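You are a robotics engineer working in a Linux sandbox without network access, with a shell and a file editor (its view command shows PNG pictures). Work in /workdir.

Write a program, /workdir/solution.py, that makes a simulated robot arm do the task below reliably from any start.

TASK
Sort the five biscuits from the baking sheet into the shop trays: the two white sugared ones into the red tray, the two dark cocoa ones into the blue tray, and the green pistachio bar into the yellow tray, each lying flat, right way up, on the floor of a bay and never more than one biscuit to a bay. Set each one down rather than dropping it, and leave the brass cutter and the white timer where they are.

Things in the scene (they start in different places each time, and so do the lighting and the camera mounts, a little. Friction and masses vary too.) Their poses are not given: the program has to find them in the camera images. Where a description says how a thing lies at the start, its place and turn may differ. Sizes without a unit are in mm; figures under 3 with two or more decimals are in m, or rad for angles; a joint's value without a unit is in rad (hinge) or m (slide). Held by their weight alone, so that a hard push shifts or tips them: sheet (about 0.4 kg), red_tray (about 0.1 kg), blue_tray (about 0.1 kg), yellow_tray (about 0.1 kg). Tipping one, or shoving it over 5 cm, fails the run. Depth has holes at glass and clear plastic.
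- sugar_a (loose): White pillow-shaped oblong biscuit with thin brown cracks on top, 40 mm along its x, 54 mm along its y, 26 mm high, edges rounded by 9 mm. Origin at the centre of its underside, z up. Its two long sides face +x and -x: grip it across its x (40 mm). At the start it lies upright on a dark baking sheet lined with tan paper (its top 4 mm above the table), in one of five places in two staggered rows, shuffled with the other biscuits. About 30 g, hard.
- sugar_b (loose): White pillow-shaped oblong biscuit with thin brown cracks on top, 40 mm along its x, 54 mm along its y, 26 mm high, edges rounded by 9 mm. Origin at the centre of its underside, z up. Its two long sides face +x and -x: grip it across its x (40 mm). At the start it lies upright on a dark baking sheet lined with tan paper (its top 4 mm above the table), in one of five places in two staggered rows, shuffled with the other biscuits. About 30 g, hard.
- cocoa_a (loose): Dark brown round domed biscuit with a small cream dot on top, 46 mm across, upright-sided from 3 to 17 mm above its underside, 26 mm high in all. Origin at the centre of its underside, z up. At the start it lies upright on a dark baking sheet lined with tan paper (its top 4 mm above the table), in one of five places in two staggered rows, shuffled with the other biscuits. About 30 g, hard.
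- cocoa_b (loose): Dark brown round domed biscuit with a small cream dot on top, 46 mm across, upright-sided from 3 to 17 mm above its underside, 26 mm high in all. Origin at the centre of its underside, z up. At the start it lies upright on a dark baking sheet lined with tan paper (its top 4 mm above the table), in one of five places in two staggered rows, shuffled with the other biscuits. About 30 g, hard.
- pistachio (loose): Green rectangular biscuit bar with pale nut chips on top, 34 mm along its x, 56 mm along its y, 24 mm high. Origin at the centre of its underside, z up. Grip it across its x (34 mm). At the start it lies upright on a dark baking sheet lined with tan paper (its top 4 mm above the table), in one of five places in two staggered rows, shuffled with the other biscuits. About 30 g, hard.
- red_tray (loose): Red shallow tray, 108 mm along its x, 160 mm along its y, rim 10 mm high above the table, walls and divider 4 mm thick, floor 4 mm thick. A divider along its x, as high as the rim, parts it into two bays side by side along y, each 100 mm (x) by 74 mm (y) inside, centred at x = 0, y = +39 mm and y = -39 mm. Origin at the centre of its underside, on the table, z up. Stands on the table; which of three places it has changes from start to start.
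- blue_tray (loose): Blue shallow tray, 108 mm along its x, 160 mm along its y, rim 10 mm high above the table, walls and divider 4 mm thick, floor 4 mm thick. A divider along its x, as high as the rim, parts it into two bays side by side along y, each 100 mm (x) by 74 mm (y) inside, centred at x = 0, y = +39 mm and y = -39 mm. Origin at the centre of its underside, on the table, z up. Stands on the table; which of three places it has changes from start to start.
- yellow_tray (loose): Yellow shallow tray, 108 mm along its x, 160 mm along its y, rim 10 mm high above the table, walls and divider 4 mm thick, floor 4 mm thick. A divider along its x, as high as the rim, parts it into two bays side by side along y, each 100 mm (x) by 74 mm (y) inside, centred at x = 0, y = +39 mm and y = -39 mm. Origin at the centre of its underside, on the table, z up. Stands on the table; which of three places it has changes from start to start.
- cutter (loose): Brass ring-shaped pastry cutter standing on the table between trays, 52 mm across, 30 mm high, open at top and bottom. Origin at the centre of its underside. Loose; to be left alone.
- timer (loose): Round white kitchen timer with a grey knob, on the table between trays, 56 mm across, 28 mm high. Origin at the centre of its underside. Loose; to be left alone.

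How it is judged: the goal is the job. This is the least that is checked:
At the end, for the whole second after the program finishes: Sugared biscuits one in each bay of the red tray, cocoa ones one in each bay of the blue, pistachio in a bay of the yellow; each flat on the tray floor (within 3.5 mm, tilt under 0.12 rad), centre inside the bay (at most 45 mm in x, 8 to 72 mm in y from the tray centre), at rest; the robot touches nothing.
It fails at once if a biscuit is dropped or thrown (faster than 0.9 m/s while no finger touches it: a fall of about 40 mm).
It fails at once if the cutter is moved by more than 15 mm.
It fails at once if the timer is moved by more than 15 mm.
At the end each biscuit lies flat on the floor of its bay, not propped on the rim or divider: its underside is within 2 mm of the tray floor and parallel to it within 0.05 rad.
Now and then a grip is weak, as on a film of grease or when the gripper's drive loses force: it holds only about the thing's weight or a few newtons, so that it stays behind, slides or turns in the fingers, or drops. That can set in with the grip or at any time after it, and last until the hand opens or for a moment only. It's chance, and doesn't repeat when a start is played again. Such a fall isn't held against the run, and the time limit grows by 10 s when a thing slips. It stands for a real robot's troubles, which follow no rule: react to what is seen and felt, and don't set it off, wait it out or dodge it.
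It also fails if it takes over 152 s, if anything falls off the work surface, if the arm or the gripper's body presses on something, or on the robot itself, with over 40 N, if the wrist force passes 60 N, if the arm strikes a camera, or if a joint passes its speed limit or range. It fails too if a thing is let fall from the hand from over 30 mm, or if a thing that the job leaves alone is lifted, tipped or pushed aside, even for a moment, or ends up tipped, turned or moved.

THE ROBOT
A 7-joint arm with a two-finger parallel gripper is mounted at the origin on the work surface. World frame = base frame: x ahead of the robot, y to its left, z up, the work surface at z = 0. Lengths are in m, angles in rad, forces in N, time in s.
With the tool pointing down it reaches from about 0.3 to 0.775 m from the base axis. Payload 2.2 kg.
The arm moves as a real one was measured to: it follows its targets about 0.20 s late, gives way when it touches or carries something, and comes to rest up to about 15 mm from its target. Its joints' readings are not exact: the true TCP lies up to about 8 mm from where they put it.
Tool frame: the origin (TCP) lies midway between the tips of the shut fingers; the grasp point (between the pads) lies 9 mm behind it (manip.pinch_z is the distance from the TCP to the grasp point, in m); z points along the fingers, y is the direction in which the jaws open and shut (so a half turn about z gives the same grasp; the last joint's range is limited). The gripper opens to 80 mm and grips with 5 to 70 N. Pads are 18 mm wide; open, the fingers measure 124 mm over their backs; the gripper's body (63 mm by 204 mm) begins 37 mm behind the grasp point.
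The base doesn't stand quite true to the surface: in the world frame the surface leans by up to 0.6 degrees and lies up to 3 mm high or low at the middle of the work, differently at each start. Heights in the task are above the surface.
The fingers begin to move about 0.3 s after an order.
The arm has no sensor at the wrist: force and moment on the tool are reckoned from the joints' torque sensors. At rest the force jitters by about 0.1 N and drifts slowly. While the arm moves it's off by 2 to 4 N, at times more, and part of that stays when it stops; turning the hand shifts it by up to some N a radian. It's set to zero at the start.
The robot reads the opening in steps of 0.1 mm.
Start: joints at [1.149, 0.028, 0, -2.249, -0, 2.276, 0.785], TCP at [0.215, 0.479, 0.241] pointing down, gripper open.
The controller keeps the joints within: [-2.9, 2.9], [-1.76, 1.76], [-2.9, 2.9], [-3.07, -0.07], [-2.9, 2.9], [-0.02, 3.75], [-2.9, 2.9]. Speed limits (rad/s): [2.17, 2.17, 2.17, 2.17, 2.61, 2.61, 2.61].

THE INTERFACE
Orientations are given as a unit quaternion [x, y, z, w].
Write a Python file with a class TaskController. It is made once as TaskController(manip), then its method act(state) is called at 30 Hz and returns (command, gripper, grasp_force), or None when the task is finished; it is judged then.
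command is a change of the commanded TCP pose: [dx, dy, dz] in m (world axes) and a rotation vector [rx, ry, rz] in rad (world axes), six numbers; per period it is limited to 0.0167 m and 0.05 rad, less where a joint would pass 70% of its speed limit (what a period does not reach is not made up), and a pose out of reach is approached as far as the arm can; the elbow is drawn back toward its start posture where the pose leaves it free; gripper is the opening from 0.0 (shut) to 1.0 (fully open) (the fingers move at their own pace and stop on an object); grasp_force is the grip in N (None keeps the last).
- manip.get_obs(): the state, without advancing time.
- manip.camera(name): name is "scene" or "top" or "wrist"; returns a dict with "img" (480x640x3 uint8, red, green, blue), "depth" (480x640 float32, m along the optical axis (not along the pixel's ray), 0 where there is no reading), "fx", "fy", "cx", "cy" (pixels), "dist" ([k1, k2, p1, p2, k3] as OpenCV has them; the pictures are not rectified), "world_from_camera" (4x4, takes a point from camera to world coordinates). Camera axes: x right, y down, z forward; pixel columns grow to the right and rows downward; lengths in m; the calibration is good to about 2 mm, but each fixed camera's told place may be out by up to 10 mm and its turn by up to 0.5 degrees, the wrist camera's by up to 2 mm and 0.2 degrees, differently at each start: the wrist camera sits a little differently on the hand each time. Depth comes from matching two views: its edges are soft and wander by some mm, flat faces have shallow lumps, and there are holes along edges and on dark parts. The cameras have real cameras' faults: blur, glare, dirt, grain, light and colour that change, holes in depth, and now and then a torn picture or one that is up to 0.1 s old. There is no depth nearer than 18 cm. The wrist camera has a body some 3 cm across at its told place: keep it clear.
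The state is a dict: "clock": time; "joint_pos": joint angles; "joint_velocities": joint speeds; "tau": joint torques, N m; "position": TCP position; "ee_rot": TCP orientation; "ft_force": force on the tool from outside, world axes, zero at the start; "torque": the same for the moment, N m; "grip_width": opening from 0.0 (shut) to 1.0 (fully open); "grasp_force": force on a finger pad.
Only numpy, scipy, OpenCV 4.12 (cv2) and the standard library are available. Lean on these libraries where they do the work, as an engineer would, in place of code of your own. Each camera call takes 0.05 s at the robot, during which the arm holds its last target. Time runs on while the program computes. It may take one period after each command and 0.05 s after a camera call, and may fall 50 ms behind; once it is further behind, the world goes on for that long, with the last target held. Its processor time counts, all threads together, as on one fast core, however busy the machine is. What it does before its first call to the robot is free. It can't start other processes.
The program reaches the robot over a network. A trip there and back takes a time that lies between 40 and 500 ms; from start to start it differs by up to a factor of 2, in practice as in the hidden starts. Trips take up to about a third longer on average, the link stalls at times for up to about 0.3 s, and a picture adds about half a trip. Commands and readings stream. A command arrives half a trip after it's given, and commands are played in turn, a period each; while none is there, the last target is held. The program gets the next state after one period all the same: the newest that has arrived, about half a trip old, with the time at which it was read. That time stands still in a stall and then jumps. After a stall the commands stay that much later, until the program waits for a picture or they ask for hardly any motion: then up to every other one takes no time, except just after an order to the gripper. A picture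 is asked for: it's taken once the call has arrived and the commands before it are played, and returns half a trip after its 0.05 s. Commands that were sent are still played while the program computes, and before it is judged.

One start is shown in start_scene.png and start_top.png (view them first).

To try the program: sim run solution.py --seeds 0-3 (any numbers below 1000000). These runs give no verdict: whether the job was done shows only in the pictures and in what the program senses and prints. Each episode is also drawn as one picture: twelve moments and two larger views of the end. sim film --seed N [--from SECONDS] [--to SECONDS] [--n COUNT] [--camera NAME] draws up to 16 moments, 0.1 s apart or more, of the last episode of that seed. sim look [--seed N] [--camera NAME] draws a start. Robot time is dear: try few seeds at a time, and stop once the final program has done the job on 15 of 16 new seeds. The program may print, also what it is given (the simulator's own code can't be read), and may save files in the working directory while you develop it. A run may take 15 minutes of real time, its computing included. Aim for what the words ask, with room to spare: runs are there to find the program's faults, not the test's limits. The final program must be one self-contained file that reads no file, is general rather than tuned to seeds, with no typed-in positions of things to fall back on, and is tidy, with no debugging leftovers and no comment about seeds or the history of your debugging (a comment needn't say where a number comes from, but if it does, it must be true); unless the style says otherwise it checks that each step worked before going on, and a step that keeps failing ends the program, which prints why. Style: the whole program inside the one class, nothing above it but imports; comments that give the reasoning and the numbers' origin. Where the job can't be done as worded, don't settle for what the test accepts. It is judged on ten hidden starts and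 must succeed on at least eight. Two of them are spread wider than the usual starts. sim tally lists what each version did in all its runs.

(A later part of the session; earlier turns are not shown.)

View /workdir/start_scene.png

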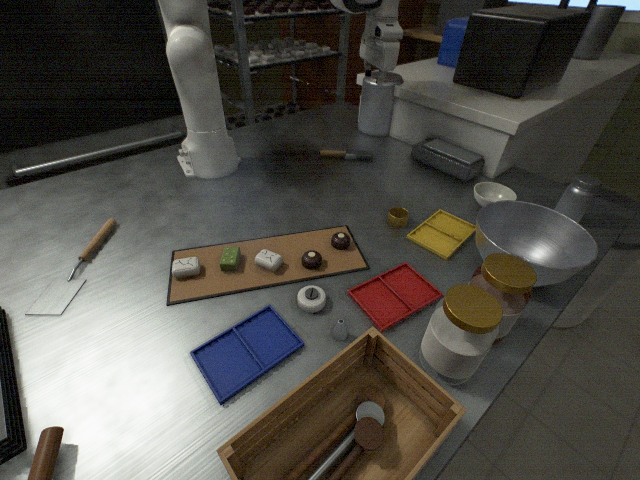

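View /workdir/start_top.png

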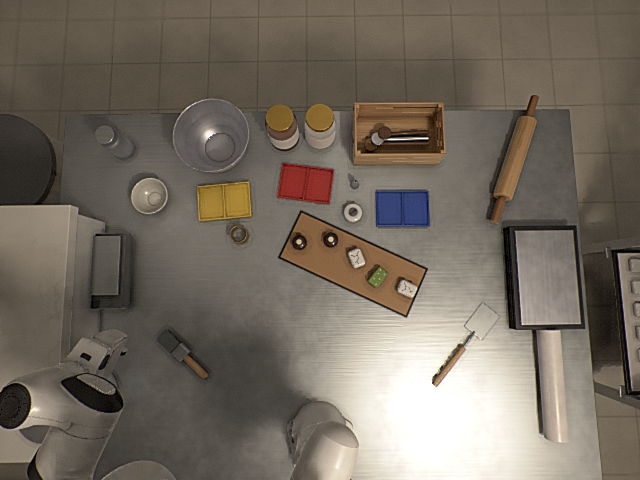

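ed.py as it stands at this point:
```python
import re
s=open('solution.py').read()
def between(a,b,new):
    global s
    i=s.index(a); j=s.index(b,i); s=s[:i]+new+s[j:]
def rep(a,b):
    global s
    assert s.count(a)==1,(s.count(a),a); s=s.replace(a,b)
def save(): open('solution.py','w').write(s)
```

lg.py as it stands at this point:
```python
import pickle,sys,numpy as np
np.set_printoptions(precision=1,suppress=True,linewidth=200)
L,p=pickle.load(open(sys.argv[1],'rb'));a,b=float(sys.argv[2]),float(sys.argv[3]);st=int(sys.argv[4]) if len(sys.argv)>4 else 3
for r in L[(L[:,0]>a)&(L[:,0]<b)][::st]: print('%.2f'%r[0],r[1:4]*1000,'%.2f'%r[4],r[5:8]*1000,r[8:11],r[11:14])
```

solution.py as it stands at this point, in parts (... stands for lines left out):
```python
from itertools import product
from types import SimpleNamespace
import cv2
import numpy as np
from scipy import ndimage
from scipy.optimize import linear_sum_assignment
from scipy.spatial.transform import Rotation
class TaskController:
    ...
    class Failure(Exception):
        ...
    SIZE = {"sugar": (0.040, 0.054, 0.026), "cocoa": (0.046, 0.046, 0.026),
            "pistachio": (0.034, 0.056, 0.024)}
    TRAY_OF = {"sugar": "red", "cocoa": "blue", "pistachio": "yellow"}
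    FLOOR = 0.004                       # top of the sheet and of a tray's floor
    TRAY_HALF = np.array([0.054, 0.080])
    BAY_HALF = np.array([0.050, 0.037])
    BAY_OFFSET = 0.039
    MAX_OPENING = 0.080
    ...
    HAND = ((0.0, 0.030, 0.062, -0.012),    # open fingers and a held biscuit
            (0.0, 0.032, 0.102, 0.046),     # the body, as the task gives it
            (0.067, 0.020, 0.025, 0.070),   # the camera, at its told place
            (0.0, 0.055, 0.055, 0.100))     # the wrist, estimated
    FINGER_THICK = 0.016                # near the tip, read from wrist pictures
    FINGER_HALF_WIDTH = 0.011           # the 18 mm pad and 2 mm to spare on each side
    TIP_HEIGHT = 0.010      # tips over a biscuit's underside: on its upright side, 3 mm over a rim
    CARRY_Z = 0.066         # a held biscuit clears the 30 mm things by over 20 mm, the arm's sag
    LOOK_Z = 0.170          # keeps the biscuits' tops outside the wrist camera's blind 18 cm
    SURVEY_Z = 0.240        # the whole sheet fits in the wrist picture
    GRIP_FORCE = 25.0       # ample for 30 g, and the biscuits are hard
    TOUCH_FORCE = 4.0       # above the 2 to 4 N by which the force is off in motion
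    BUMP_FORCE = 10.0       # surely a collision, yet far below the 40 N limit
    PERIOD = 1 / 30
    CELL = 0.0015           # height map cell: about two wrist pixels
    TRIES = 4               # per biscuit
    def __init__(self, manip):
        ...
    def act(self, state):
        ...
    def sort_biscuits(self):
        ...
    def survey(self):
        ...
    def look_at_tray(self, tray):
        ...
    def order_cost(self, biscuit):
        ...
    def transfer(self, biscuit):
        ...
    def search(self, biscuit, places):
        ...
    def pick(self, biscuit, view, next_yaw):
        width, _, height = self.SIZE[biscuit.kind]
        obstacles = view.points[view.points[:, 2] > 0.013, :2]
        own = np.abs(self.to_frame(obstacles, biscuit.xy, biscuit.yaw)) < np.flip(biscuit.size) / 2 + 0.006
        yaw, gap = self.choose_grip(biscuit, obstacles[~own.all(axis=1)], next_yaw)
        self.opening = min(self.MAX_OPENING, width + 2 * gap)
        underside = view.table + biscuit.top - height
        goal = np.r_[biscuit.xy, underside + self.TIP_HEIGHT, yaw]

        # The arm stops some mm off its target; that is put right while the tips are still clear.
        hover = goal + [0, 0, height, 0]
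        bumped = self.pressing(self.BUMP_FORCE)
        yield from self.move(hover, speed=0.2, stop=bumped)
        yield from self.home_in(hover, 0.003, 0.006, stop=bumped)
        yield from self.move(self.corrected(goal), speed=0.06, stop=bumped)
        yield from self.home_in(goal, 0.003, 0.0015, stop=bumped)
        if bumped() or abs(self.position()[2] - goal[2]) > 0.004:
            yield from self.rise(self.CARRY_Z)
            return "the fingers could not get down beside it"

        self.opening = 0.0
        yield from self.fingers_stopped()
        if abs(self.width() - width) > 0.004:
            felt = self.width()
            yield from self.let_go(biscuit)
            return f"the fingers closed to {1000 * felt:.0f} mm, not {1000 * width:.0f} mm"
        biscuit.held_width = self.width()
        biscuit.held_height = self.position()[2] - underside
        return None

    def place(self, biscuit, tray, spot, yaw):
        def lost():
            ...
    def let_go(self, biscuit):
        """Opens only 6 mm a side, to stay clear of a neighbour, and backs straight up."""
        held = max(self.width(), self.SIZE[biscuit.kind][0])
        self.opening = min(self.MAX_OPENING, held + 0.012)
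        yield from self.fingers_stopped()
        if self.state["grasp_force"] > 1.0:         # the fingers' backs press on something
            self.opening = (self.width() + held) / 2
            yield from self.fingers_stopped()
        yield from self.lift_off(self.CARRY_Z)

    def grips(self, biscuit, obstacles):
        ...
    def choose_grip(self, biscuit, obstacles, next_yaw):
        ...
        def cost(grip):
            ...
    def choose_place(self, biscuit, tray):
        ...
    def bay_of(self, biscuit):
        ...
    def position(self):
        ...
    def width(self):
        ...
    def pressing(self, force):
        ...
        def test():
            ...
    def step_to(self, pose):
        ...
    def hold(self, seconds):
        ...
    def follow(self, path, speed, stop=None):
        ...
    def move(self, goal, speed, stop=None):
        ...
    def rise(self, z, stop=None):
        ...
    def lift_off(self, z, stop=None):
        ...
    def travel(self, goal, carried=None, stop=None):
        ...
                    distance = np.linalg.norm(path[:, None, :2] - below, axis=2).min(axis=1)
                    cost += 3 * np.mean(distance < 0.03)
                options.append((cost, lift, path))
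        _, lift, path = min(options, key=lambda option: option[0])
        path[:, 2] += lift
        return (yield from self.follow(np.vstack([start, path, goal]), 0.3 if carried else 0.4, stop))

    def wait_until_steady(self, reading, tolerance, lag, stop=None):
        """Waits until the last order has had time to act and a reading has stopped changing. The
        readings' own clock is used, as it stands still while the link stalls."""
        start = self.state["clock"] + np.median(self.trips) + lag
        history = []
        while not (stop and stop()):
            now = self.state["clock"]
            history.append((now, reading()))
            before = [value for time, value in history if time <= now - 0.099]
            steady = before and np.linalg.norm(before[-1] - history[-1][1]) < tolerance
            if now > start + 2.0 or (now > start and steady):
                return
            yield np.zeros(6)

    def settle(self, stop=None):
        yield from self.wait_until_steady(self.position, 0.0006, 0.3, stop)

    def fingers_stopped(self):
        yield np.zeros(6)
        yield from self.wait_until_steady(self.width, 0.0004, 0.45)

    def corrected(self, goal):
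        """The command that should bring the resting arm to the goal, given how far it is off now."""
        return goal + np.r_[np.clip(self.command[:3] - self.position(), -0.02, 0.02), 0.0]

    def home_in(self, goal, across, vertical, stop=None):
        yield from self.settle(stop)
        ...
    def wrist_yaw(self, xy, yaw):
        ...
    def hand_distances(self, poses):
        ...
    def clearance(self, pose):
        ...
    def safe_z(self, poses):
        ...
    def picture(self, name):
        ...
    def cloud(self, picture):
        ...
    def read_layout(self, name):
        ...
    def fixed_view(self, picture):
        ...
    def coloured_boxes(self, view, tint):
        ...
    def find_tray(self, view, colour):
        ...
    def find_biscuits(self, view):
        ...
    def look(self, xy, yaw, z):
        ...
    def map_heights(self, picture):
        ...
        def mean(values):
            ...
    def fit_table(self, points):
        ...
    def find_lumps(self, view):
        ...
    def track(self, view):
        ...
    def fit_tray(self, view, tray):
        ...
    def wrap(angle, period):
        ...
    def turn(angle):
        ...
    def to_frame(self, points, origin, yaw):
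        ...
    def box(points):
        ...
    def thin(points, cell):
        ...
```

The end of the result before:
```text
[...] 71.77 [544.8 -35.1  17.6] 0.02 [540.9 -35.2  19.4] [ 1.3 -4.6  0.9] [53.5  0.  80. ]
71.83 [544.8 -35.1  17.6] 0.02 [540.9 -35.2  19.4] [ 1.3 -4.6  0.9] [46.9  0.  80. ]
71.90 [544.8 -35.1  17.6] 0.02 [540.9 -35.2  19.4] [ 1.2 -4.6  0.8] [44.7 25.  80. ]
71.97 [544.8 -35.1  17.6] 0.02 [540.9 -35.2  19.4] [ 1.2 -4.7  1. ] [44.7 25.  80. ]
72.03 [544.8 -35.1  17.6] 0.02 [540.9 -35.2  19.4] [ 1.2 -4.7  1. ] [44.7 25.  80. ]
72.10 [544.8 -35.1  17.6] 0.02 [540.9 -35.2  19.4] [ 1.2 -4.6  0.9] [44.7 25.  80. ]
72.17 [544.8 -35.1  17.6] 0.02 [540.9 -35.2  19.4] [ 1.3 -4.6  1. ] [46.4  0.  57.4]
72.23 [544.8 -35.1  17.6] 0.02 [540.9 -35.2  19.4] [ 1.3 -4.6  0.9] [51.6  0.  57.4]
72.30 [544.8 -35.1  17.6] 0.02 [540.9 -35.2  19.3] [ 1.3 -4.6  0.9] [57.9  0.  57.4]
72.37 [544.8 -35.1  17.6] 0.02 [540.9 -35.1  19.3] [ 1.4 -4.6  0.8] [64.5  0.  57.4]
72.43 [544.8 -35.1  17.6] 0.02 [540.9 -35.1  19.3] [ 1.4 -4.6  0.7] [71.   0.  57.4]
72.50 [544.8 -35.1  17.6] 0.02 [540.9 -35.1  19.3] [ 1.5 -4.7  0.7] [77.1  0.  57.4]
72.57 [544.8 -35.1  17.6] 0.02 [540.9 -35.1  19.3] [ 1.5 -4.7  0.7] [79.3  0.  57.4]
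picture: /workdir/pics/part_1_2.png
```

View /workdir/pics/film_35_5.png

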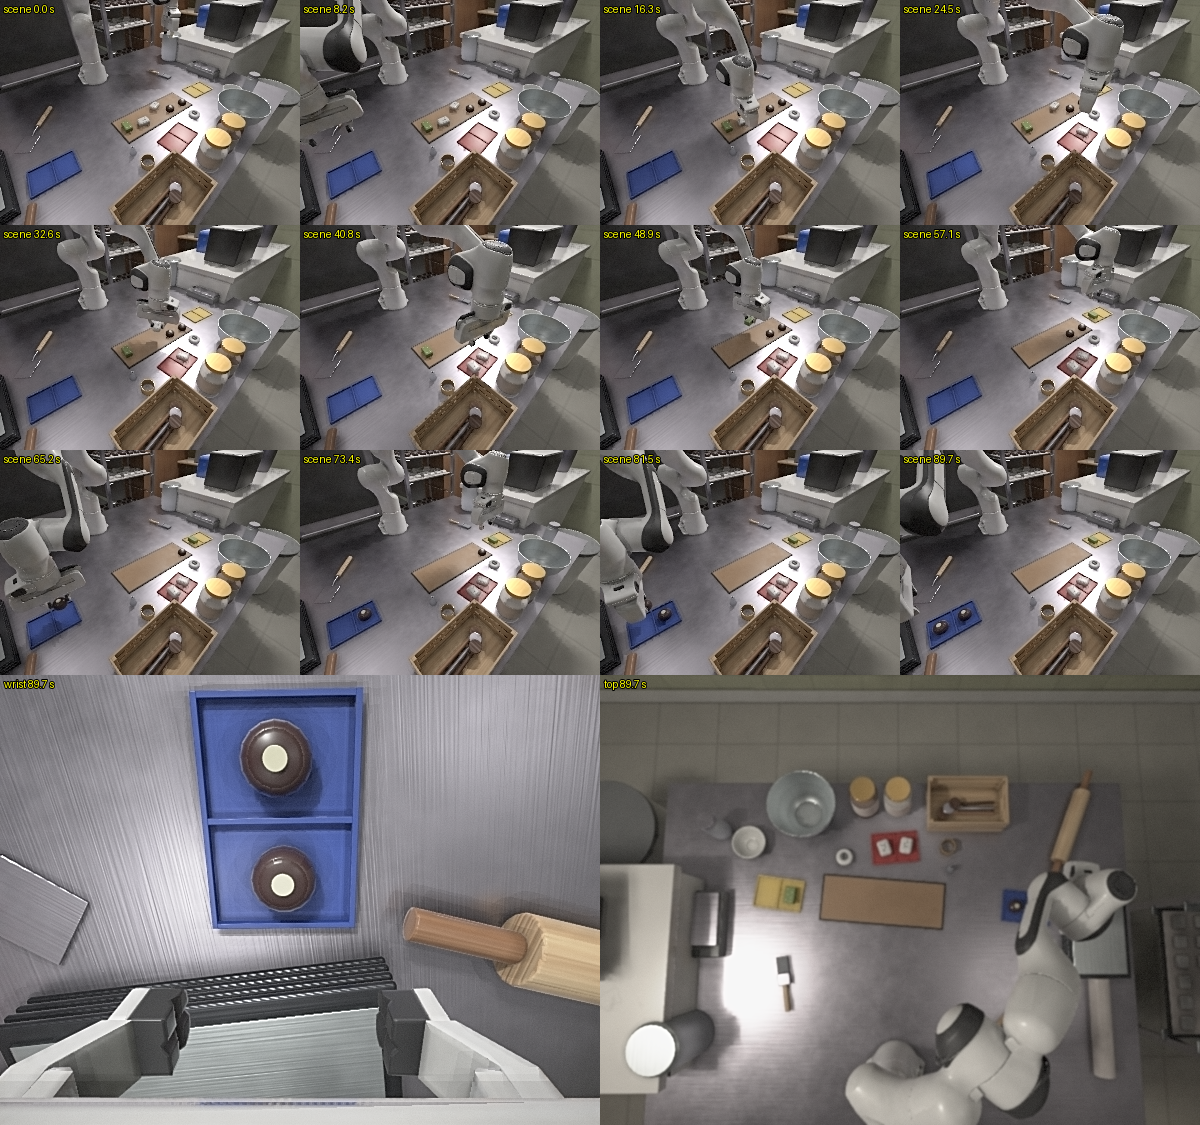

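```bash
cd /workdir; cat > e3.py <<'E'
from ed import *
between('    def fingers_stopped','    def corrected','''    def move_fingers(self, opening):
        """Orders an opening and waits until the fingers are there or have stopped on something. A stall
        of the link can delay their start, so standing still only counts once they have moved."""
        self.opening = min(opening, self.MAX_OPENING)
        before, deadline = self.width(), self.state["clock"] + 2.5
        yield np.zeros(6)
        while self.state["clock"] < deadline and abs(self.width() - before) < 0.001 < abs(before - self.opening):
            yield np.zeros(6)
        yield from self.wait_until_steady(self.width, 0.0004, 0.1)

''')
rep('''        self.opening = 0.0
        yield from self.fingers_stopped()
''','''        yield from self.move_fingers(0.0)
''')
rep('''        self.opening = min(self.MAX_OPENING, held + 0.012)
        yield from self.fingers_stopped()
''','''        yield from self.move_fingers(held + 0.012)
''')
rep('''            self.opening = (self.width() + held) / 2
            yield from self.fingers_stopped()
''','''            yield from self.move_fingers((self.width() + held) / 2)
''')
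rep('''    def wait_until_steady(self, reading, tolerance, lag, stop=None):
        """Waits until the last order has had time to act and a reading has stopped changing. The
        readings' own clock is used, as it stands still while the link stalls."""
        start = self.state["clock"] + np.median(self.trips) + lag
''','''    def wait_until_steady(self, reading, tolerance, least, stop=None):
        """Waits at least so long, and until a reading has stopped changing. The readings' own clock is
        used, as it stands still while the link stalls."""
        start = self.state["clock"] + least
''')
rep('self.wait_until_steady(self.position, 0.0006, 0.3, stop)','self.wait_until_steady(self.position, 0.0006, np.median(self.trips) + 0.3, stop)')
save()
E
python3 e3.py
cat > inject.py <<'E'

Base2=TaskController
class TaskController(Base2):
    """drops each biscuit once, part way through its carry"""
    def __init__(s,m):
        super().__init__(m); s.drop=None; s.rng=np.random.default_rng(); s.TRIES=5; s.forced=False
    def travel(s,goal,carried=None,stop=None):
        if carried is None or getattr(carried,'dropped',0): return (yield from super().travel(goal,carried,stop))
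        carried.dropped=1; d0=np.linalg.norm(goal[:2]-s.command[:2]); u=s.rng.choice([s.rng.uniform(.3,.9),s.rng.uniform(0,.3)])
        for c in super().travel(goal,carried,stop):
            if np.linalg.norm(goal[:2]-s.command[:2])<d0*u+.002 and not s.forced:
                s.opening=s.width()+.004; s.forced=True; t0=s.state['clock']; s.say('DROP',carried.kind,s.command)
            if s.forced and s.state['clock']>t0+.2: s.opening=0
            yield c
        if s.forced:
            while s.state['clock']<t0+.2: yield np.zeros(6)
        s.opening=0; s.forced=False
        return stop()
    def search(s,b,p):
        yield from super().search(b,p)
        s.say('FOUND',b.kind,b.xy,'from',p[0],(b.size*1000).round(1),'top %.1f'%(b.top*1000))
VERB=False
E
cat solution.py devtail.py inject.py > devi.py; sim run devi.py --seeds 10-13
```

```text
seed 10: ran (155.84 s, 1.63 s of it while the program computed)
  peaks (forces smoothed over 0.04 s; joint_speed as a share of its limit): {'wrist_N': 5.71, 'joint_speed': 0.64}
  printed:
      16.0 pick pistachio [ 0.4793 -0.1865] size [35.  58.3] top 28.5 err [-0.9  0.7] h 10.8 w 33.6 F 25.0 yaw -0.35
      18.5 DROP pistachio [ 0.6675 -0.0502  0.0681  2.3252]
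      21.7 FOUND pistachio [ 0.671  -0.0319] from [ 0.7004 -0.0174] [34.8 57. ] top 34.6
    21.7 s, pistachio: it slipped out over the tray
      27.4 pick pistachio [ 0.6712 -0.0312] size [34.9 57.7] top 34.7 err [-1.7  0.2] h 10.9 w 33.6 F 25.0 yaw 2.68
      32.6   placed z 18.0 cmd 16.5 w 33.6 F 25.0 expect 17.0 yaw 3.06
      34.3   check -1 [ -2.4 -38.8] top 28.8 yaw 0.01 [35.1 58.4]
      41.2 pick cocoa [0.5087 0.0508] size [42.  43.5] top 30.1 err [-0.   0.1] h 9.8 w 44.8 F 25.0 yaw 2.88
      44.0 FOUND cocoa [0.514  0.0452] from [0.517  0.0489] [42. 42.] top 30.2
    44.0 s, cocoa: it slipped out as it was lifted
      50.3 pick cocoa [0.5137 0.0456] size [43.5 43.5] top 30.4 err [0.  0.7] h 9.9 w 44.8 F 25.0 yaw 2.62
      52.5 DROP cocoa [0.4566 0.3088 0.0706 0.5124]
      55.9 FOUND cocoa [0.4402 0.3661] from [0.4459 0.3618] [42.  43.5] top 30.2
    55.9 s, cocoa: it slipped out over the tray
      61.7 pick cocoa [0.4395 0.3667] size [42.  43.5] top 30.4 err [0.6 0.5] h 11.3 w 44.7 F 25.0 yaw -0.00
      67.0   placed z 20.2 cmd 21.0 w 44.7 F 25.0 expect 19.9 yaw 0.06
      68.7   check -1 [  1.6 -39.5] top 30.3 yaw -0.53 [42.9 43.6]
      76.9 pick sugar [ 0.45   -0.0753] size [39.7 54.5] top 30.3 err [ 0.3 -0.7] h 9.7 w 39.8 F 24.8 yaw 1.41
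      78.7 DROP sugar [ 0.5072 -0.4017  0.0675  0.1054]
      82.7 FOUND sugar [ 0.5098 -0.4152] from [ 0.508  -0.3998] [40.8 52.7] top 30.4
    82.7 s, sugar: it slipped out over the tray
      89.3 pick sugar [ 0.5081 -0.4154] size [40.5 53.9] top 30.3 err [-0.9  0.8] h 10.0 w 39.8 F 24.8 yaw 0.39
      96.0   placed z 16.0 cmd 20.8 w 39.8 F 24.8 expect 15.5 yaw 0.09
      97.6   check 1 [-5.2 44.8] top 30.3 yaw 0.01 [40.3 54.2]
     105.9 pick sugar [ 0.5274 -0.0297] size [39.3 53.5] top 30.3 err [0.3 0.1] h 9.8 w 39.7 F 25.0 yaw 0.39
     108.4 DROP sugar [ 0.494  -0.4752  0.0676 -1.4407]
     112.5 FOUND sugar [ 0.5249 -0.4895] from [ 0.5051 -0.4783] [40.7 52. ] top 30.5
    112.5 s, sugar: it slipped out over the tray
     119.0 pick sugar [ 0.5251 -0.4897] size [40.4 52.9] top 30.5 err [ 0.3 -0.1] h 9.9 w 39.8 F 24.7 yaw -1.79
     125.7   placed z 15.9 cmd 20.7 w 39.8 F 24.7 expect 15.5 yaw -1.48
     127.3   check -1 [-14.6 -34.4] top 30.5 yaw 1.55 [40.  52.6]
     134.2 pick cocoa [ 0.4556 -0.2638] size [41.6 44.3] top 30.3 err [-0.2 -0.4] h 9.8 w 44.8 F 25.0 yaw -1.11
     137.2 DROP cocoa [0.4197 0.4077 0.0704 1.4981]
     140.5 FOUND cocoa [0.4671 0.4541] from [0.4408 0.4342] [41.3 43.5] top 30.0
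    140.5 s, cocoa: it slipped out over the tray
     146.8 pick cocoa [0.4665 0.454 ] size [40.5 43.5] top 30.5 err [0.6 0.8] h 11.4 w 44.8 F 25.0 yaw 1.57
     152.7   placed z 20.8 cmd 21.1 w 44.8 F 25.0 expect 19.8 yaw 1.63
     154.4   check 1 [-6.3 41.4] top 30.7 yaw -0.02 [40.5 42. ]
    All five biscuits seen lying in their bays at 154.4 s
    /workdir/data/r_1799221528541998977.pkl trip 0.07773333333334449
seed 11: ran (134.42 s, 1.53 s of it while the program computed)
  peaks (forces smoothed over 0.04 s; joint_speed as a share of its limit): {'wrist_N': 3.69, 'joint_speed': 0.65}
  printed:
      15.3 pick pistachio [ 0.4967 -0.0094] size [34.7 57.2] top 28.5 err [-0.8 -0.1] h 10.3 w 33.8 F 24.9 yaw -1.67
      16.4 DROP pistachio [ 0.5583 -0.0187  0.0675 -1.0189]
      20.3 FOUND pistachio [ 0.571  -0.0182] from [ 0.6128 -0.0255] [35.2 58. ] top 33.0
    20.3 s, pistachio: it slipped out on the way
      26.2 pick pistachio [ 0.5722 -0.0166] size [34.2 57. ] top 33.0 err [-1.3  0.3] h 10.9 w 34.1 F 24.7 yaw -0.88
      31.4   placed z 20.9 cmd 14.7 w 34.1 F 24.7 expect 16.4 yaw -0.09
      33.0   check 1 [-1.7 38.8] top 28.5 yaw -0.01 [34.5 58.3]
      39.6 pick sugar [ 0.4958 -0.1957] size [39.5 53.3] top 30.2 err [-0.9  0.3] h 10.8 w 39.8 F 24.8 yaw 1.36
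      41.0 DROP sugar [ 0.5963 -0.2675  0.0686  0.247 ]
      44.9 FOUND sugar [ 0.6247 -0.287 ] from [ 0.6236 -0.2897] [39.7 52.4] top 30.3
    44.9 s, sugar: it slipped out over the tray
      50.4 pick sugar [ 0.6254 -0.2879] size [40.4 53. ] top 30.3 err [-1.   0.5] h 9.9 w 39.7 F 24.9 yaw 0.15
      55.3   placed z 17.3 cmd 15.0 w 39.7 F 24.9 expect 16.6 yaw -0.12
      56.9   check 1 [-1.6 40.8] top 30.2 yaw 0.03 [39.4 52.8]
      63.4 pick cocoa [0.4882 0.0754] size [41.4 41.4] top 30.4 err [-0.8 -0.5] h 10.4 w 44.7 F 25.0 yaw -0.00
      64.2 DROP cocoa [0.4746 0.1323 0.065  0.0731]
      68.1 FOUND cocoa [0.4597 0.233 ] from [0.4493 0.223 ] [42.6 43.9] top 30.0
    68.1 s, cocoa: it slipped out over the tray
      73.7 pick cocoa [0.4602 0.2333] size [41.5 42.5] top 30.2 err [-0.7 -0.5] h 10.3 w 44.7 F 25.0 yaw 0.22
      78.5   placed z 14.1 cmd 12.9 w 44.7 F 25.0 expect 13.3 yaw 0.18
      80.0   check -1 [  0.8 -39. ] top 30.1 yaw 1.07 [40.8 44.1]
      86.4 pick sugar [ 0.4906 -0.0975] size [39.9 53.3] top 30.2 err [-0.7  0.5] h 10.8 w 39.8 F 24.9 yaw 1.13
      87.4 DROP sugar [ 0.4976 -0.2059  0.0687  0.7053]
      91.4 FOUND sugar [ 0.5214 -0.2991] from [ 0.5561 -0.323 ] [39.  53.1] top 30.3
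    91.4 s, sugar: it slipped out on the way
      97.5 pick sugar [ 0.5237 -0.3007] size [39.9 53.3] top 30.2 err [-1.1  0. ] h 10.2 w 39.8 F 24.9 yaw 0.98
     104.4   placed z 18.2 cmd 15.3 w 39.8 F 24.9 expect 16.8 yaw -0.13
     106.0   check -1 [  1.6 -38.4] top 30.3 yaw -0.01 [39.9 54.1]
     113.7 pick cocoa [ 0.4182 -0.2396] size [42. 42.] top 30.2 err [ 0.2 -0.7] h 10.2 w 44.7 F 25.0 yaw 0.26
     116.1 DROP cocoa [0.4145 0.2525 0.0653 0.1893]
     119.4 FOUND cocoa [0.445  0.3103] from [0.4448 0.2855] [40.5 42. ] top 30.2
    119.4 s, cocoa: it slipped out over the tray
     125.6 pick cocoa [0.4459 0.3109] size [40.4 43.3] top 30.4 err [ 0.  -0.5] h 10.8 w 44.6 F 25.0 yaw 0.33
     131.4   placed z 14.5 cmd 14.8 w 44.6 F 25.0 expect 14.2 yaw 0.18
     133.0   check 1 [-2.6 36.6] top 30.1 yaw 0.15 [43.2 43.6]
    All five biscuits seen lying in their bays at 133.0 s
    /workdir/data/r_1799221528415462419.pkl trip 0.06666666666666572
seed 12: stopped at 134.42 s: the program stopped with an error, or used up its computing time (134.42 s, 1.38 s of it while the program computed)
  peaks (forces smoothed over 0.04 s; joint_speed as a share of its limit): {'wrist_N': 3.67, 'joint_speed': 0.62}
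  printed:
    Traceback (most recent call last):
      File "/workdir/devi.py", line 751, in act
        pickle.dump((np.array(s.log),s.pics),open(s.f,'wb')); print(s.f, 'trip',np.median(s.trips))
        ~~~~~~~~~~~^^^^^^^^^^^^^^^^^^^^^^^^^^^^^^^^^^^^^^^^^
    OSError: [Errno 27] File too large
      16.2 pick cocoa [ 0.5303 -0.1556] size [42.  43.5] top 30.0 err [-1.1  0.4] h 11.0 w 44.6 F 25.0 yaw -0.00
      17.2 DROP cocoa [ 0.6325 -0.0839  0.0734 -0.084 ]
      21.3 FOUND cocoa [ 0.6998 -0.0369] from [ 0.6813 -0.0407] [42.  43.5] top 30.3
    21.3 s, cocoa: it slipped out over the tray
      27.1 pick cocoa [ 0.701  -0.0364] size [42. 42.] top 30.5 err [-1.3 -0.1] h 9.9 w 44.7 F 25.0 yaw 0.00
      33.2   placed z 22.0 cmd 23.2 w 44.7 F 25.0 expect 21.3 yaw -0.13
      34.9   check 1 [-2.1 40.6] top 30.2 yaw -0.85 [42.  42.9]
      41.2 pick sugar [ 0.4731 -0.2345] size [39.6 54. ] top 30.2 err [-0.8  1.1] h 11.3 w 39.7 F 24.9 yaw -0.38
      42.6 DROP sugar [ 0.5795 -0.3848  0.0746  0.1296]
      45.8 FOUND sugar [ 0.579  -0.3793] from [ 0.5734 -0.3801] [40.2 52.7] top 30.4
    45.8 s, sugar: it slipped out over the tray
      51.3 pick sugar [ 0.5797 -0.3789] size [40.1 52.8] top 30.3 err [-1.2  0.7] h 10.3 w 39.7 F 24.9 yaw 0.10
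      56.2   placed z 23.3 cmd 22.3 w 39.7 F 24.9 expect 22.9 yaw 0.13
      57.8   check 1 [-1.7 41.8] top 30.4 yaw -0.04 [39.7 53. ]
      64.8 pick cocoa [0.4835 0.0838] size [42.9 43.3] top 30.5 err [-0.9  0.2] h 10.8 w 44.6 F 25.0 yaw 1.29
      66.5 DROP cocoa [ 0.6811 -0.0581  0.0735  2.7332]
      70.1 FOUND cocoa [ 0.6711 -0.1164] from [ 0.6725 -0.1282] [42. 42.] top 30.3
    70.1 s, cocoa: it slipped out over the tray
      76.0 pick cocoa [ 0.6712 -0.1154] size [42.9 42.9] top 30.3 err [-1.4  1.1] h 10.5 w 44.6 F 25.0 yaw 2.34
      82.7   placed z 23.1 cmd 20.3 w 44.6 F 25.0 expect 22.1 yaw 3.01
      84.4   check -1 [  2.2 -39. ] top 30.4 yaw -1.44 [40.5 43.5]
      91.0 pick sugar [ 0.4821 -0.0714] size [40.8 53.1] top 30.3 err [-0.6  0.7] h 10.6 w 39.7 F 24.9 yaw 1.23
      93.5 DROP sugar [ 0.5647 -0.4499  0.0745 -1.3016]
      97.1 FOUND sugar [ 0.592  -0.4657] from [ 0.5843 -0.4538] [39.2 54.2] top 30.5
    97.1 s, sugar: it slipped out over the tray
     103.9 pick sugar [ 0.5918 -0.4666] size [39.7 52.6] top 30.4 err [ 2.2 -1.7] h 11.0 w 39.7 F 25.0 yaw -1.44
     110.0   placed z 24.5 cmd 23.2 w 39.7 F 25.0 expect 23.5 yaw -1.43
     111.7   check -1 [  1.4 -34. ] top 30.4 yaw 1.53 [40.3 52.6]
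     118.5 pick pistachio [0.531  0.0121] size [35.4 57.2] top 28.5 err [-1.1  0.4] h 9.9 w 33.6 F 24.9 yaw -0.73
     119.3 DROP pistachio [ 0.5224  0.0707  0.0695 -0.6375]
     123.3 FOUND pistachio [0.5268 0.2   ] from [0.498  0.2073] [25.4 57.6] top 34.4
    123.3 s, pistachio: it slipped out on the way
     126.2 FOUND pistachio [0.5271 0.1986] from [0.5268 0.2   ] [25.7 56.3] top 34.3
    126.2 s, pistachio: it was not where it had been seen
     128.9 FOUND pistachio [0.5271 0.1989] from [0.5271 0.1986] [24.5 55.2] top 34.4
    128.9 s, pistachio: it was not where it had been seen
     131.7 FOUND pistachio [0.527  0.1984] from [0.5271 0.1989] [25.4 56.9] top 34.4
    131.7 s, pistachio: it was not where it had been seen
     134.4 FOUND pistachio [0.5269 0.1991] from [0.527  0.1984] [24.5 56.2] top 34.4
    134.4 s, pistachio: it was not where it had been seen
    Gave up at 134.2 s: a pistachio biscuit failed 5 times: it was not where it had been seen
seed 13: ran (138.19 s, 1.7 s of it while the program computed)
  peaks (forces smoothed over 0.04 s; joint_speed as a share of its limit): {'wrist_N': 3.84, 'joint_speed': 0.62}
  printed:
      17.2 pick sugar [ 0.5557 -0.0163] size [40.6 53. ] top 30.2 err [-1.2  0. ] h 10.9 w 39.7 F 24.9 yaw -1.50
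      18.1 DROP sugar [ 0.5988  0.0021  0.071  -1.1738]
      21.5 FOUND sugar [0.6302 0.018 ] from [0.6746 0.0433] [37.8 51.9] top 32.8
    21.5 s, sugar: it slipped out over the tray
      27.9 pick sugar [0.6292 0.0207] size [38.8 52.2] top 32.9 err [-1.7  1.1] h 11.2 w 41.9 F 24.1 yaw -0.97
      33.2   placed z 26.9 cmd 19.8 w 41.9 F 24.1 expect 20.1 yaw -0.34
      34.8   check -1 [  2.9 -38.4] top 30.2 yaw -0.29 [40.1 52.4]
      41.1 pick cocoa [0.5086 0.0951] size [42.  43.5] top 30.2 err [-0.4 -0.2] h 10.8 w 44.6 F 25.0 yaw -0.26
      42.5 DROP cocoa [ 0.5871  0.2978  0.0722 -0.0047]
      46.7 FOUND cocoa [0.6237 0.3349] from [0.6158 0.3176] [42. 42.] top 29.8
    46.7 s, cocoa: it slipped out over the tray
      53.6 pick cocoa [0.6246 0.3348] size [42.  43.5] top 30.1 err [0.6 0.5] h 9.8 w 44.6 F 25.0 yaw -0.00
      60.3   placed z 19.9 cmd 24.6 w 44.6 F 25.0 expect 20.0 yaw 0.04
      62.0   check -1 [ -3.9 -41.7] top 30.2 yaw 0.75 [42.4 42.4]
      69.2 pick pistachio [ 0.4822 -0.0665] size [35.9 58.5] top 28.3 err [-0.1 -0.5] h 10.9 w 33.6 F 24.9 yaw -1.49
      70.9 DROP pistachio [ 0.4691 -0.3518  0.0704 -0.295 ]
      74.9 FOUND pistachio [ 0.4841 -0.4035] from [ 0.4877 -0.3823] [35.6 56.3] top 33.2
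    74.9 s, pistachio: it slipped out over the tray
      81.1 pick pistachio [ 0.4826 -0.4027] size [34.8 57.4] top 33.1 err [0.3 0.2] h 9.7 w 34.2 F 24.6 yaw -0.66
      86.1   placed z 22.3 cmd 20.8 w 34.2 F 24.6 expect 18.1 yaw -0.15
      87.8   check 1 [-2.3 35.8] top 28.4 yaw -0.01 [34.8 57.7]
      94.8 pick sugar [ 0.5023 -0.2215] size [39.1 53.3] top 30.1 err [ 0.  -0.2] h 10.0 w 39.7 F 24.9 yaw -0.31
      97.6 FOUND sugar [ 0.5082 -0.2215] from [ 0.5111 -0.2233] [40.5 51.9] top 30.2
    97.6 s, sugar: it slipped out on the way
     103.5 pick sugar [ 0.5079 -0.2216] size [40.  53.2] top 30.2 err [ 0.1 -0. ] h 9.9 w 39.7 F 25.0 yaw -0.30
     109.2   placed z 20.0 cmd 18.7 w 39.7 F 25.0 expect 18.7 yaw 0.16
     110.9   check 1 [-14.3  36.2] top 30.3 yaw 0.24 [39.2 52. ]
     117.4 pick cocoa [ 0.5097 -0.1457] size [42.  43.5] top 30.1 err [-0.2  0.5] h 10.9 w 44.6 F 25.0 yaw 0.00
     118.7 DROP cocoa [0.4724 0.0391 0.072  0.0116]
     123.2 FOUND cocoa [0.4622 0.1009] from [0.4867 0.1755] [40.5 42. ] top 30.3
    123.2 s, cocoa: it slipped out on the way
     128.9 pick cocoa [0.4615 0.1027] size [42.  43.5] top 30.4 err [-0.2  0.1] h 10.8 w 44.4 F 25.0 yaw 0.00
     135.1   placed z 22.1 cmd 20.2 w 44.4 F 25.0 expect 20.8 yaw 0.04
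     136.8   check 1 [-2.4 35. ] top 30.0 yaw 0.75 [43.5 43.5]
    All five biscuits seen lying in their bays at 136.8 s
    /workdir/data/r_1799221528356063994.pkl trip 0.10553333333332944
seed 10 drawn, picture: /workdir/pics/film_39_10.png
seed 11 drawn, picture: /workdir/pics/film_39_11.png
seed 12 drawn, picture: /workdir/pics/film_39_12.png
seed 13 drawn, picture: /workdir/pics/film_39_13.png
4 run
```

```bash
cd /workdir; rm -f $(find data -name 'r_*' -size +90M -newer inject.py | xargs ls -S | head -0); python3 lg.py data/r_1799221528541998977.pkl 91 96.5 5; cat > t3.py <<'E'
import pickle,glob,cv2,numpy as np
from solution import TaskController as T
np.set_printoptions(precision=3,suppress=True,linewidth=170)
crops=[];C=[]
for f in sorted(glob.glob('data/r_*')):
    try: L,P=pickle.load(open(f,'rb'))
    except Exception: print('bad',f); continue
    t=T(None);noz=[];cs=[]
    for k,(n,p,st) in enumerate(P):
        if n!='wrist':continue
        t.state=st;v=t.map_heights(p)
        if v is None: print('noview');continue
        if k<5:
            from scipy import ndimage
            lab,n=ndimage.label(ndimage.binary_closing(v.known&(v.height>.016),iterations=2))
            for i in range(1,n+1):
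                m=lab==i
                if 15<m.sum()<250 and v.height[m].max()<.06 and v.height[m].max()>.033: noz.append((v.xy[m].mean(0).round(2).tolist(),round(v.height[m].max(),3)))
        for l in t.find_lumps(v):
            if np.linalg.norm(l.xy-st['position'][:2])<.02:
                core=v.known&(np.linalg.norm(v.xy-l.xy,axis=2)<.014); r=v.colour[core][:,0]
                lo,me,hi=np.percentile(r,[2,50,98]); cs.append((int(l.size[0]*1000),int(me),round((hi-lo)/(hi+2),2)))
                i,j=((l.xy-v.xy[0,0])/t.CELL).astype(int);c=v.colour[i-28:i+28,j-28:j+28,::-1]
                crops.append(cv2.resize(np.clip(c/np.percentile(c,99)*255,0,255).astype('u1'),None,fx=2,fy=2))
    print(f,noz[:3],'\n   ',' '.join('%d/%d/%.2f'%c for c in cs))
crops+= [crops[0]*0]*(-len(crops)%15)
cv2.imwrite('m.png',np.vstack([np.hstack(crops[i:i+15]) for i in range(0,len(crops),15)]))
E
python3 t3.py
```

View /workdir/m.png

```text
91.03 [ 506.1 -404.7   35.5] 0.09 [ 511.3 -404.6   33.8] [1.1 2.8 0.5] [39.8 24.8  0. ]
91.19 [ 502.5 -404.8   36.8] 0.09 [ 511.5 -404.7   33.7] [1.3 2.5 0.9] [39.8 24.8  0. ]
91.36 [ 500.7 -404.8   37.4] 0.09 [ 511.6 -404.8   33.7] [1.4 2.5 0.7] [39.8 24.8  0. ]
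91.53 [ 500.7 -404.8   37.4] 0.09 [ 510.9 -405.9   33.8] [1.3 2.6 0.3] [39.8 24.8  0. ]
91.69 [ 500.7 -404.8   37.4] 0.09 [ 510.  -407.1   33.8] [ 1.2  2.7 -0. ] [39.8 24.8  0. ]
91.86 [ 496.8 -402.3   39.2] 0.09 [ 509.8 -407.3   33.8] [1.4 2.9 0.1] [39.8 24.8  0. ]
92.03 [ 496.8 -402.3   39.2] 0.09 [ 509.3 -407.1   33.2] [1.6 2.9 0.4] [39.8 24.8  0. ]
92.19 [ 496.8 -402.3   39.2] 0.09 [ 507.8 -406.4   32. ] [ 1.4  2.2 -0.3] [39.8 24.8  0. ]
92.36 [ 496.6 -402.1   36.3] 0.09 [ 507.4 -406.4   32. ] [ 1.5  2.  -0.3] [39.8 24.8  0. ]
92.53 [ 496.2 -401.6   31.4] 0.09 [ 507.2 -406.4   32.1] [ 1.6  2.  -0.4] [39.8 24.8  0. ]
92.69 [ 495.8 -401.2   26.6] 0.09 [ 506.1 -405.6   30.6] [ 1.5  1.8 -0.3] [39.8 24.8  0. ]
92.86 [ 495.4 -400.8   22. ] 0.09 [ 504.6 -404.1   28.3] [1.5 1.6 0. ] [39.8 24.8  0. ]
93.03 [ 495.4 -400.7   21.8] 0.09 [ 503.2 -402.8   25.9] [0.8 1.5 0.4] [39.8 24.8  0. ]
93.19 [ 495.4 -400.7   21.8] 0.09 [ 502.5 -402.1   23. ] [0.6 1.3 0.4] [39.8 24.8  0. ]
93.36 [ 495.4 -400.7   20.9] 0.09 [ 502.4 -401.9   22.1] [0.2 1.4 1.1] [39.8 24.8  0. ]
93.53 [ 495.4 -400.7   18.3] 0.09 [ 502.5 -401.9   22.1] [0.2 1.6 1.1] [39.8 24.8  0. ]
93.69 [ 495.4 -400.7   18.3] 0.09 [ 502.5 -401.8   21.2] [0.2 1.2 1. ] [39.8 24.8  0. ]
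93.86 [ 495.4 -400.7   18.3] 0.09 [ 502.2 -401.5   19.3] [0.3 1.6 0.8] [39.8 24.8  0. ]
94.03 [ 495.4 -400.7   16.5] 0.09 [ 502.1 -401.4   18.8] [0.4 1.5 1.2] [39.8 24.8  0. ]
94.19 [ 495.4 -400.7   14.8] 0.09 [ 502.2 -401.4   18.8] [0.3 1.5 1.2] [39.8 24.8  0. ]
94.36 [ 495.4 -400.7   14.8] 0.09 [ 502.  -401.3   17.3] [0.5 1.8 0.8] [39.8 24.8  0. ]
94.53 [ 495.4 -400.7   14.8] 0.09 [ 501.8 -401.1   16. ] [0.7 2.1 2.3] [39.8 24.8  0. ]
94.69 [ 495.4 -400.7   20.4] 0.09 [ 502.  -401.2   16. ] [0.5 2.1 1.8] [39.8 24.8  0. ]
94.86 [ 495.4 -400.7   20.8] 0.09 [ 502.  -401.2   16. ] [0.5 2.1 1.8] [39.8 24.8 52. ]
95.03 [ 495.4 -400.7   20.8] 0.09 [ 502.  -401.2   16. ] [0.6 2.1 1.7] [39.8 24.8 52. ]
95.19 [ 495.4 -400.7   20.8] 0.09 [ 502.  -401.2   16. ] [0.7 2.1 1.1] [42.5  0.  52. ]
95.35 [ 495.4 -400.7   20.8] 0.09 [ 502.1 -401.1   16. ] [0.7 2.2 1.1] [51.4  0.  52. ]
95.53 [ 498.1 -400.8   23.3] 0.09 [ 502.1 -401.    16. ] [1.  2.2 1.1] [52.  0. 52.]
95.69 [ 502.1 -401.    40. ] 0.09 [ 502.2 -401.    16. ] [0.9 2.3 0.9] [52.  0. 52.]
95.86 [ 502.1 -401.    58.6] 0.09 [ 506.6 -401.6   19.9] [ 0.9  2.4 -0.6] [52.  0. 52.]
96.03 [ 502.1 -401.    67.7] 0.09 [ 511.5 -403.4   33.9] [ 0.6  2.6 -1. ] [52.  0. 52.]
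96.19 [ 502.1 -401.    93.8] 0.09 [ 514.3 -405.2   53.2] [0.6 2.2 0.1] [52.  0. 52.]
96.36 [ 502.1 -401.   124.6] 0.09 [ 515.5 -405.9   67.8] [ 0.1  2.  -1. ] [52.  0. 52.]
data/r_1799220840225387933.pkl [([0.43, 0.56], np.float64(0.055)), ([0.55, 0.57], np.float64(0.053)), ([0.82, 0.0], np.float64(0.055))] 
    43/76/0.70 42/92/0.68 40/187/0.38 39/207/0.38 42/68/0.71 43/86/0.71 40/185/0.42 39/138/0.51 34/105/0.39
data/r_1799220840289378114.pkl [([0.35, 0.57], np.float64(0.051)), ([0.6, -0.18], np.float64(0.039)), ([0.82, 0.09], np.float64(0.054))] 
    38/32/0.46 35/9/0.66 34/4/0.76 42/8/0.93 40/5/0.94 42/5/0.94 40/8/0.93 40/43/0.40 39/34/0.48 40/45/0.39 39/34/0.51
data/r_1799221147255088634.pkl [([0.41, 0.56], np.float64(0.059)), ([0.64, -0.19], np.float64(0.039)), ([0.81, -0.11], np.float64(0.057))] 
    39/40/0.55 39/38/0.62 39/35/0.56 39/44/0.50 34/13/0.58 35/13/0.59 42/11/0.93 41/6/0.95 40/6/0.95 41/9/0.94
data/r_1799221147359157713.pkl [([0.78, -0.12], np.float64(0.045)), ([0.82, 0.11], np.float64(0.036))] 
    40/114/0.46 40/111/0.49 40/143/0.44 40/98/0.50 40/130/0.48 34/55/0.45 34/51/0.46 41/43/0.79 42/41/0.81 41/41/0.81 42/45/0.80
data/r_1799221147496344918.pkl [([0.43, 0.56], np.float64(0.055)), ([0.55, 0.57], np.float64(0.053)), ([0.82, -0.0], np.float64(0.055))] 
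    42/76/0.70 42/92/0.68 39/187/0.35 40/176/0.42 42/70/0.71 43/91/0.69 39/181/0.42 39/138/0.50 33/105/0.39 34/104/0.38 34/106/0.39 33/83/0.38
data/r_1799221147966989641.pkl [([0.36, 0.56], np.float64(0.046)), ([0.64, -0.14], np.float64(0.039)), ([0.78, -0.14], np.float64(0.052))] 
    39/179/0.41 40/195/0.45 39/167/0.47 40/185/0.44 42/68/0.72 43/78/0.72 41/77/0.74 42/82/0.74 34/111/0.42 35/91/0.39
data/r_1799221289293805911.pkl [([0.52, 0.56], np.float64(0.044))] 
    35/103/0.31 40/134/0.32 39/179/0.33 43/69/0.65 42/69/0.69 39/154/0.43 38/173/0.41 34/93/0.36 34/86/0.40 41/83/0.63 42/81/0.66 41/59/0.71
data/r_1799221301894220304.pkl [([0.62, -0.18], np.float64(0.039)), ([0.78, -0.12], np.float64(0.052)), ([0.82, 0.1], np.float64(0.041))] 
    35/61/0.43 34/52/0.43 40/114/0.49 40/128/0.43 42/38/0.78 42/45/0.75 41/45/0.77 42/38/0.76 42/49/0.76 40/116/0.40 40/118/0.41
bad data/r_1799221528345781588.pkl
data/r_1799221528356063994.pkl [([0.4, 0.56], np.float64(0.033)), ([0.55, 0.56], np.float64(0.05)), ([0.82, 0.1], np.float64(0.054))] 
    40/148/0.44 38/157/0.44 40/143/0.45 42/58/0.73 42/66/0.72 42/68/0.74 42/66/0.74 35/98/0.40 34/81/0.41 34/82/0.41 39/175/0.47 40/176/0.45 40/170/0.45 39/156/0.43 42/81/0.71 42/56/0.75 43/66/0.74
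data/r_1799221528415462419.pkl [([0.62, -0.2], np.float64(0.039)), ([0.62, -0.2], np.float64(0.039))] 
    39/148/0.38 34/104/0.41 34/125/0.40 34/95/0.40 39/148/0.45 39/162/0.41 40/154/0.38 39/157/0.40 41/66/0.72 42/67/0.71 41/63/0.72 40/72/0.71 39/149/0.41 39/155/0.40 39/157/0.37 42/71/0.74 40/61/0.73 43/60/0.74
data/r_1799221528541998977.pkl [([0.64, -0.17], np.float64(0.039)), ([0.82, 0.09], np.float64(0.058)), ([0.82, 0.0], np.float64(0.043))] 
    34/78/0.44 34/99/0.43 35/81/0.44 42/85/0.73 42/83/0.73 43/76/0.75 42/77/0.71 42/81/0.71 42/85/0.73 39/204/0.43 40/208/0.46 40/213/0.48 40/213/0.47 39/140/0.48 40/189/0.42 40/121/0.45 39/192/0.40 41/74/0.72 40/67/0.74 40/67/0.74
xargs: ls: terminated by signal 13
```

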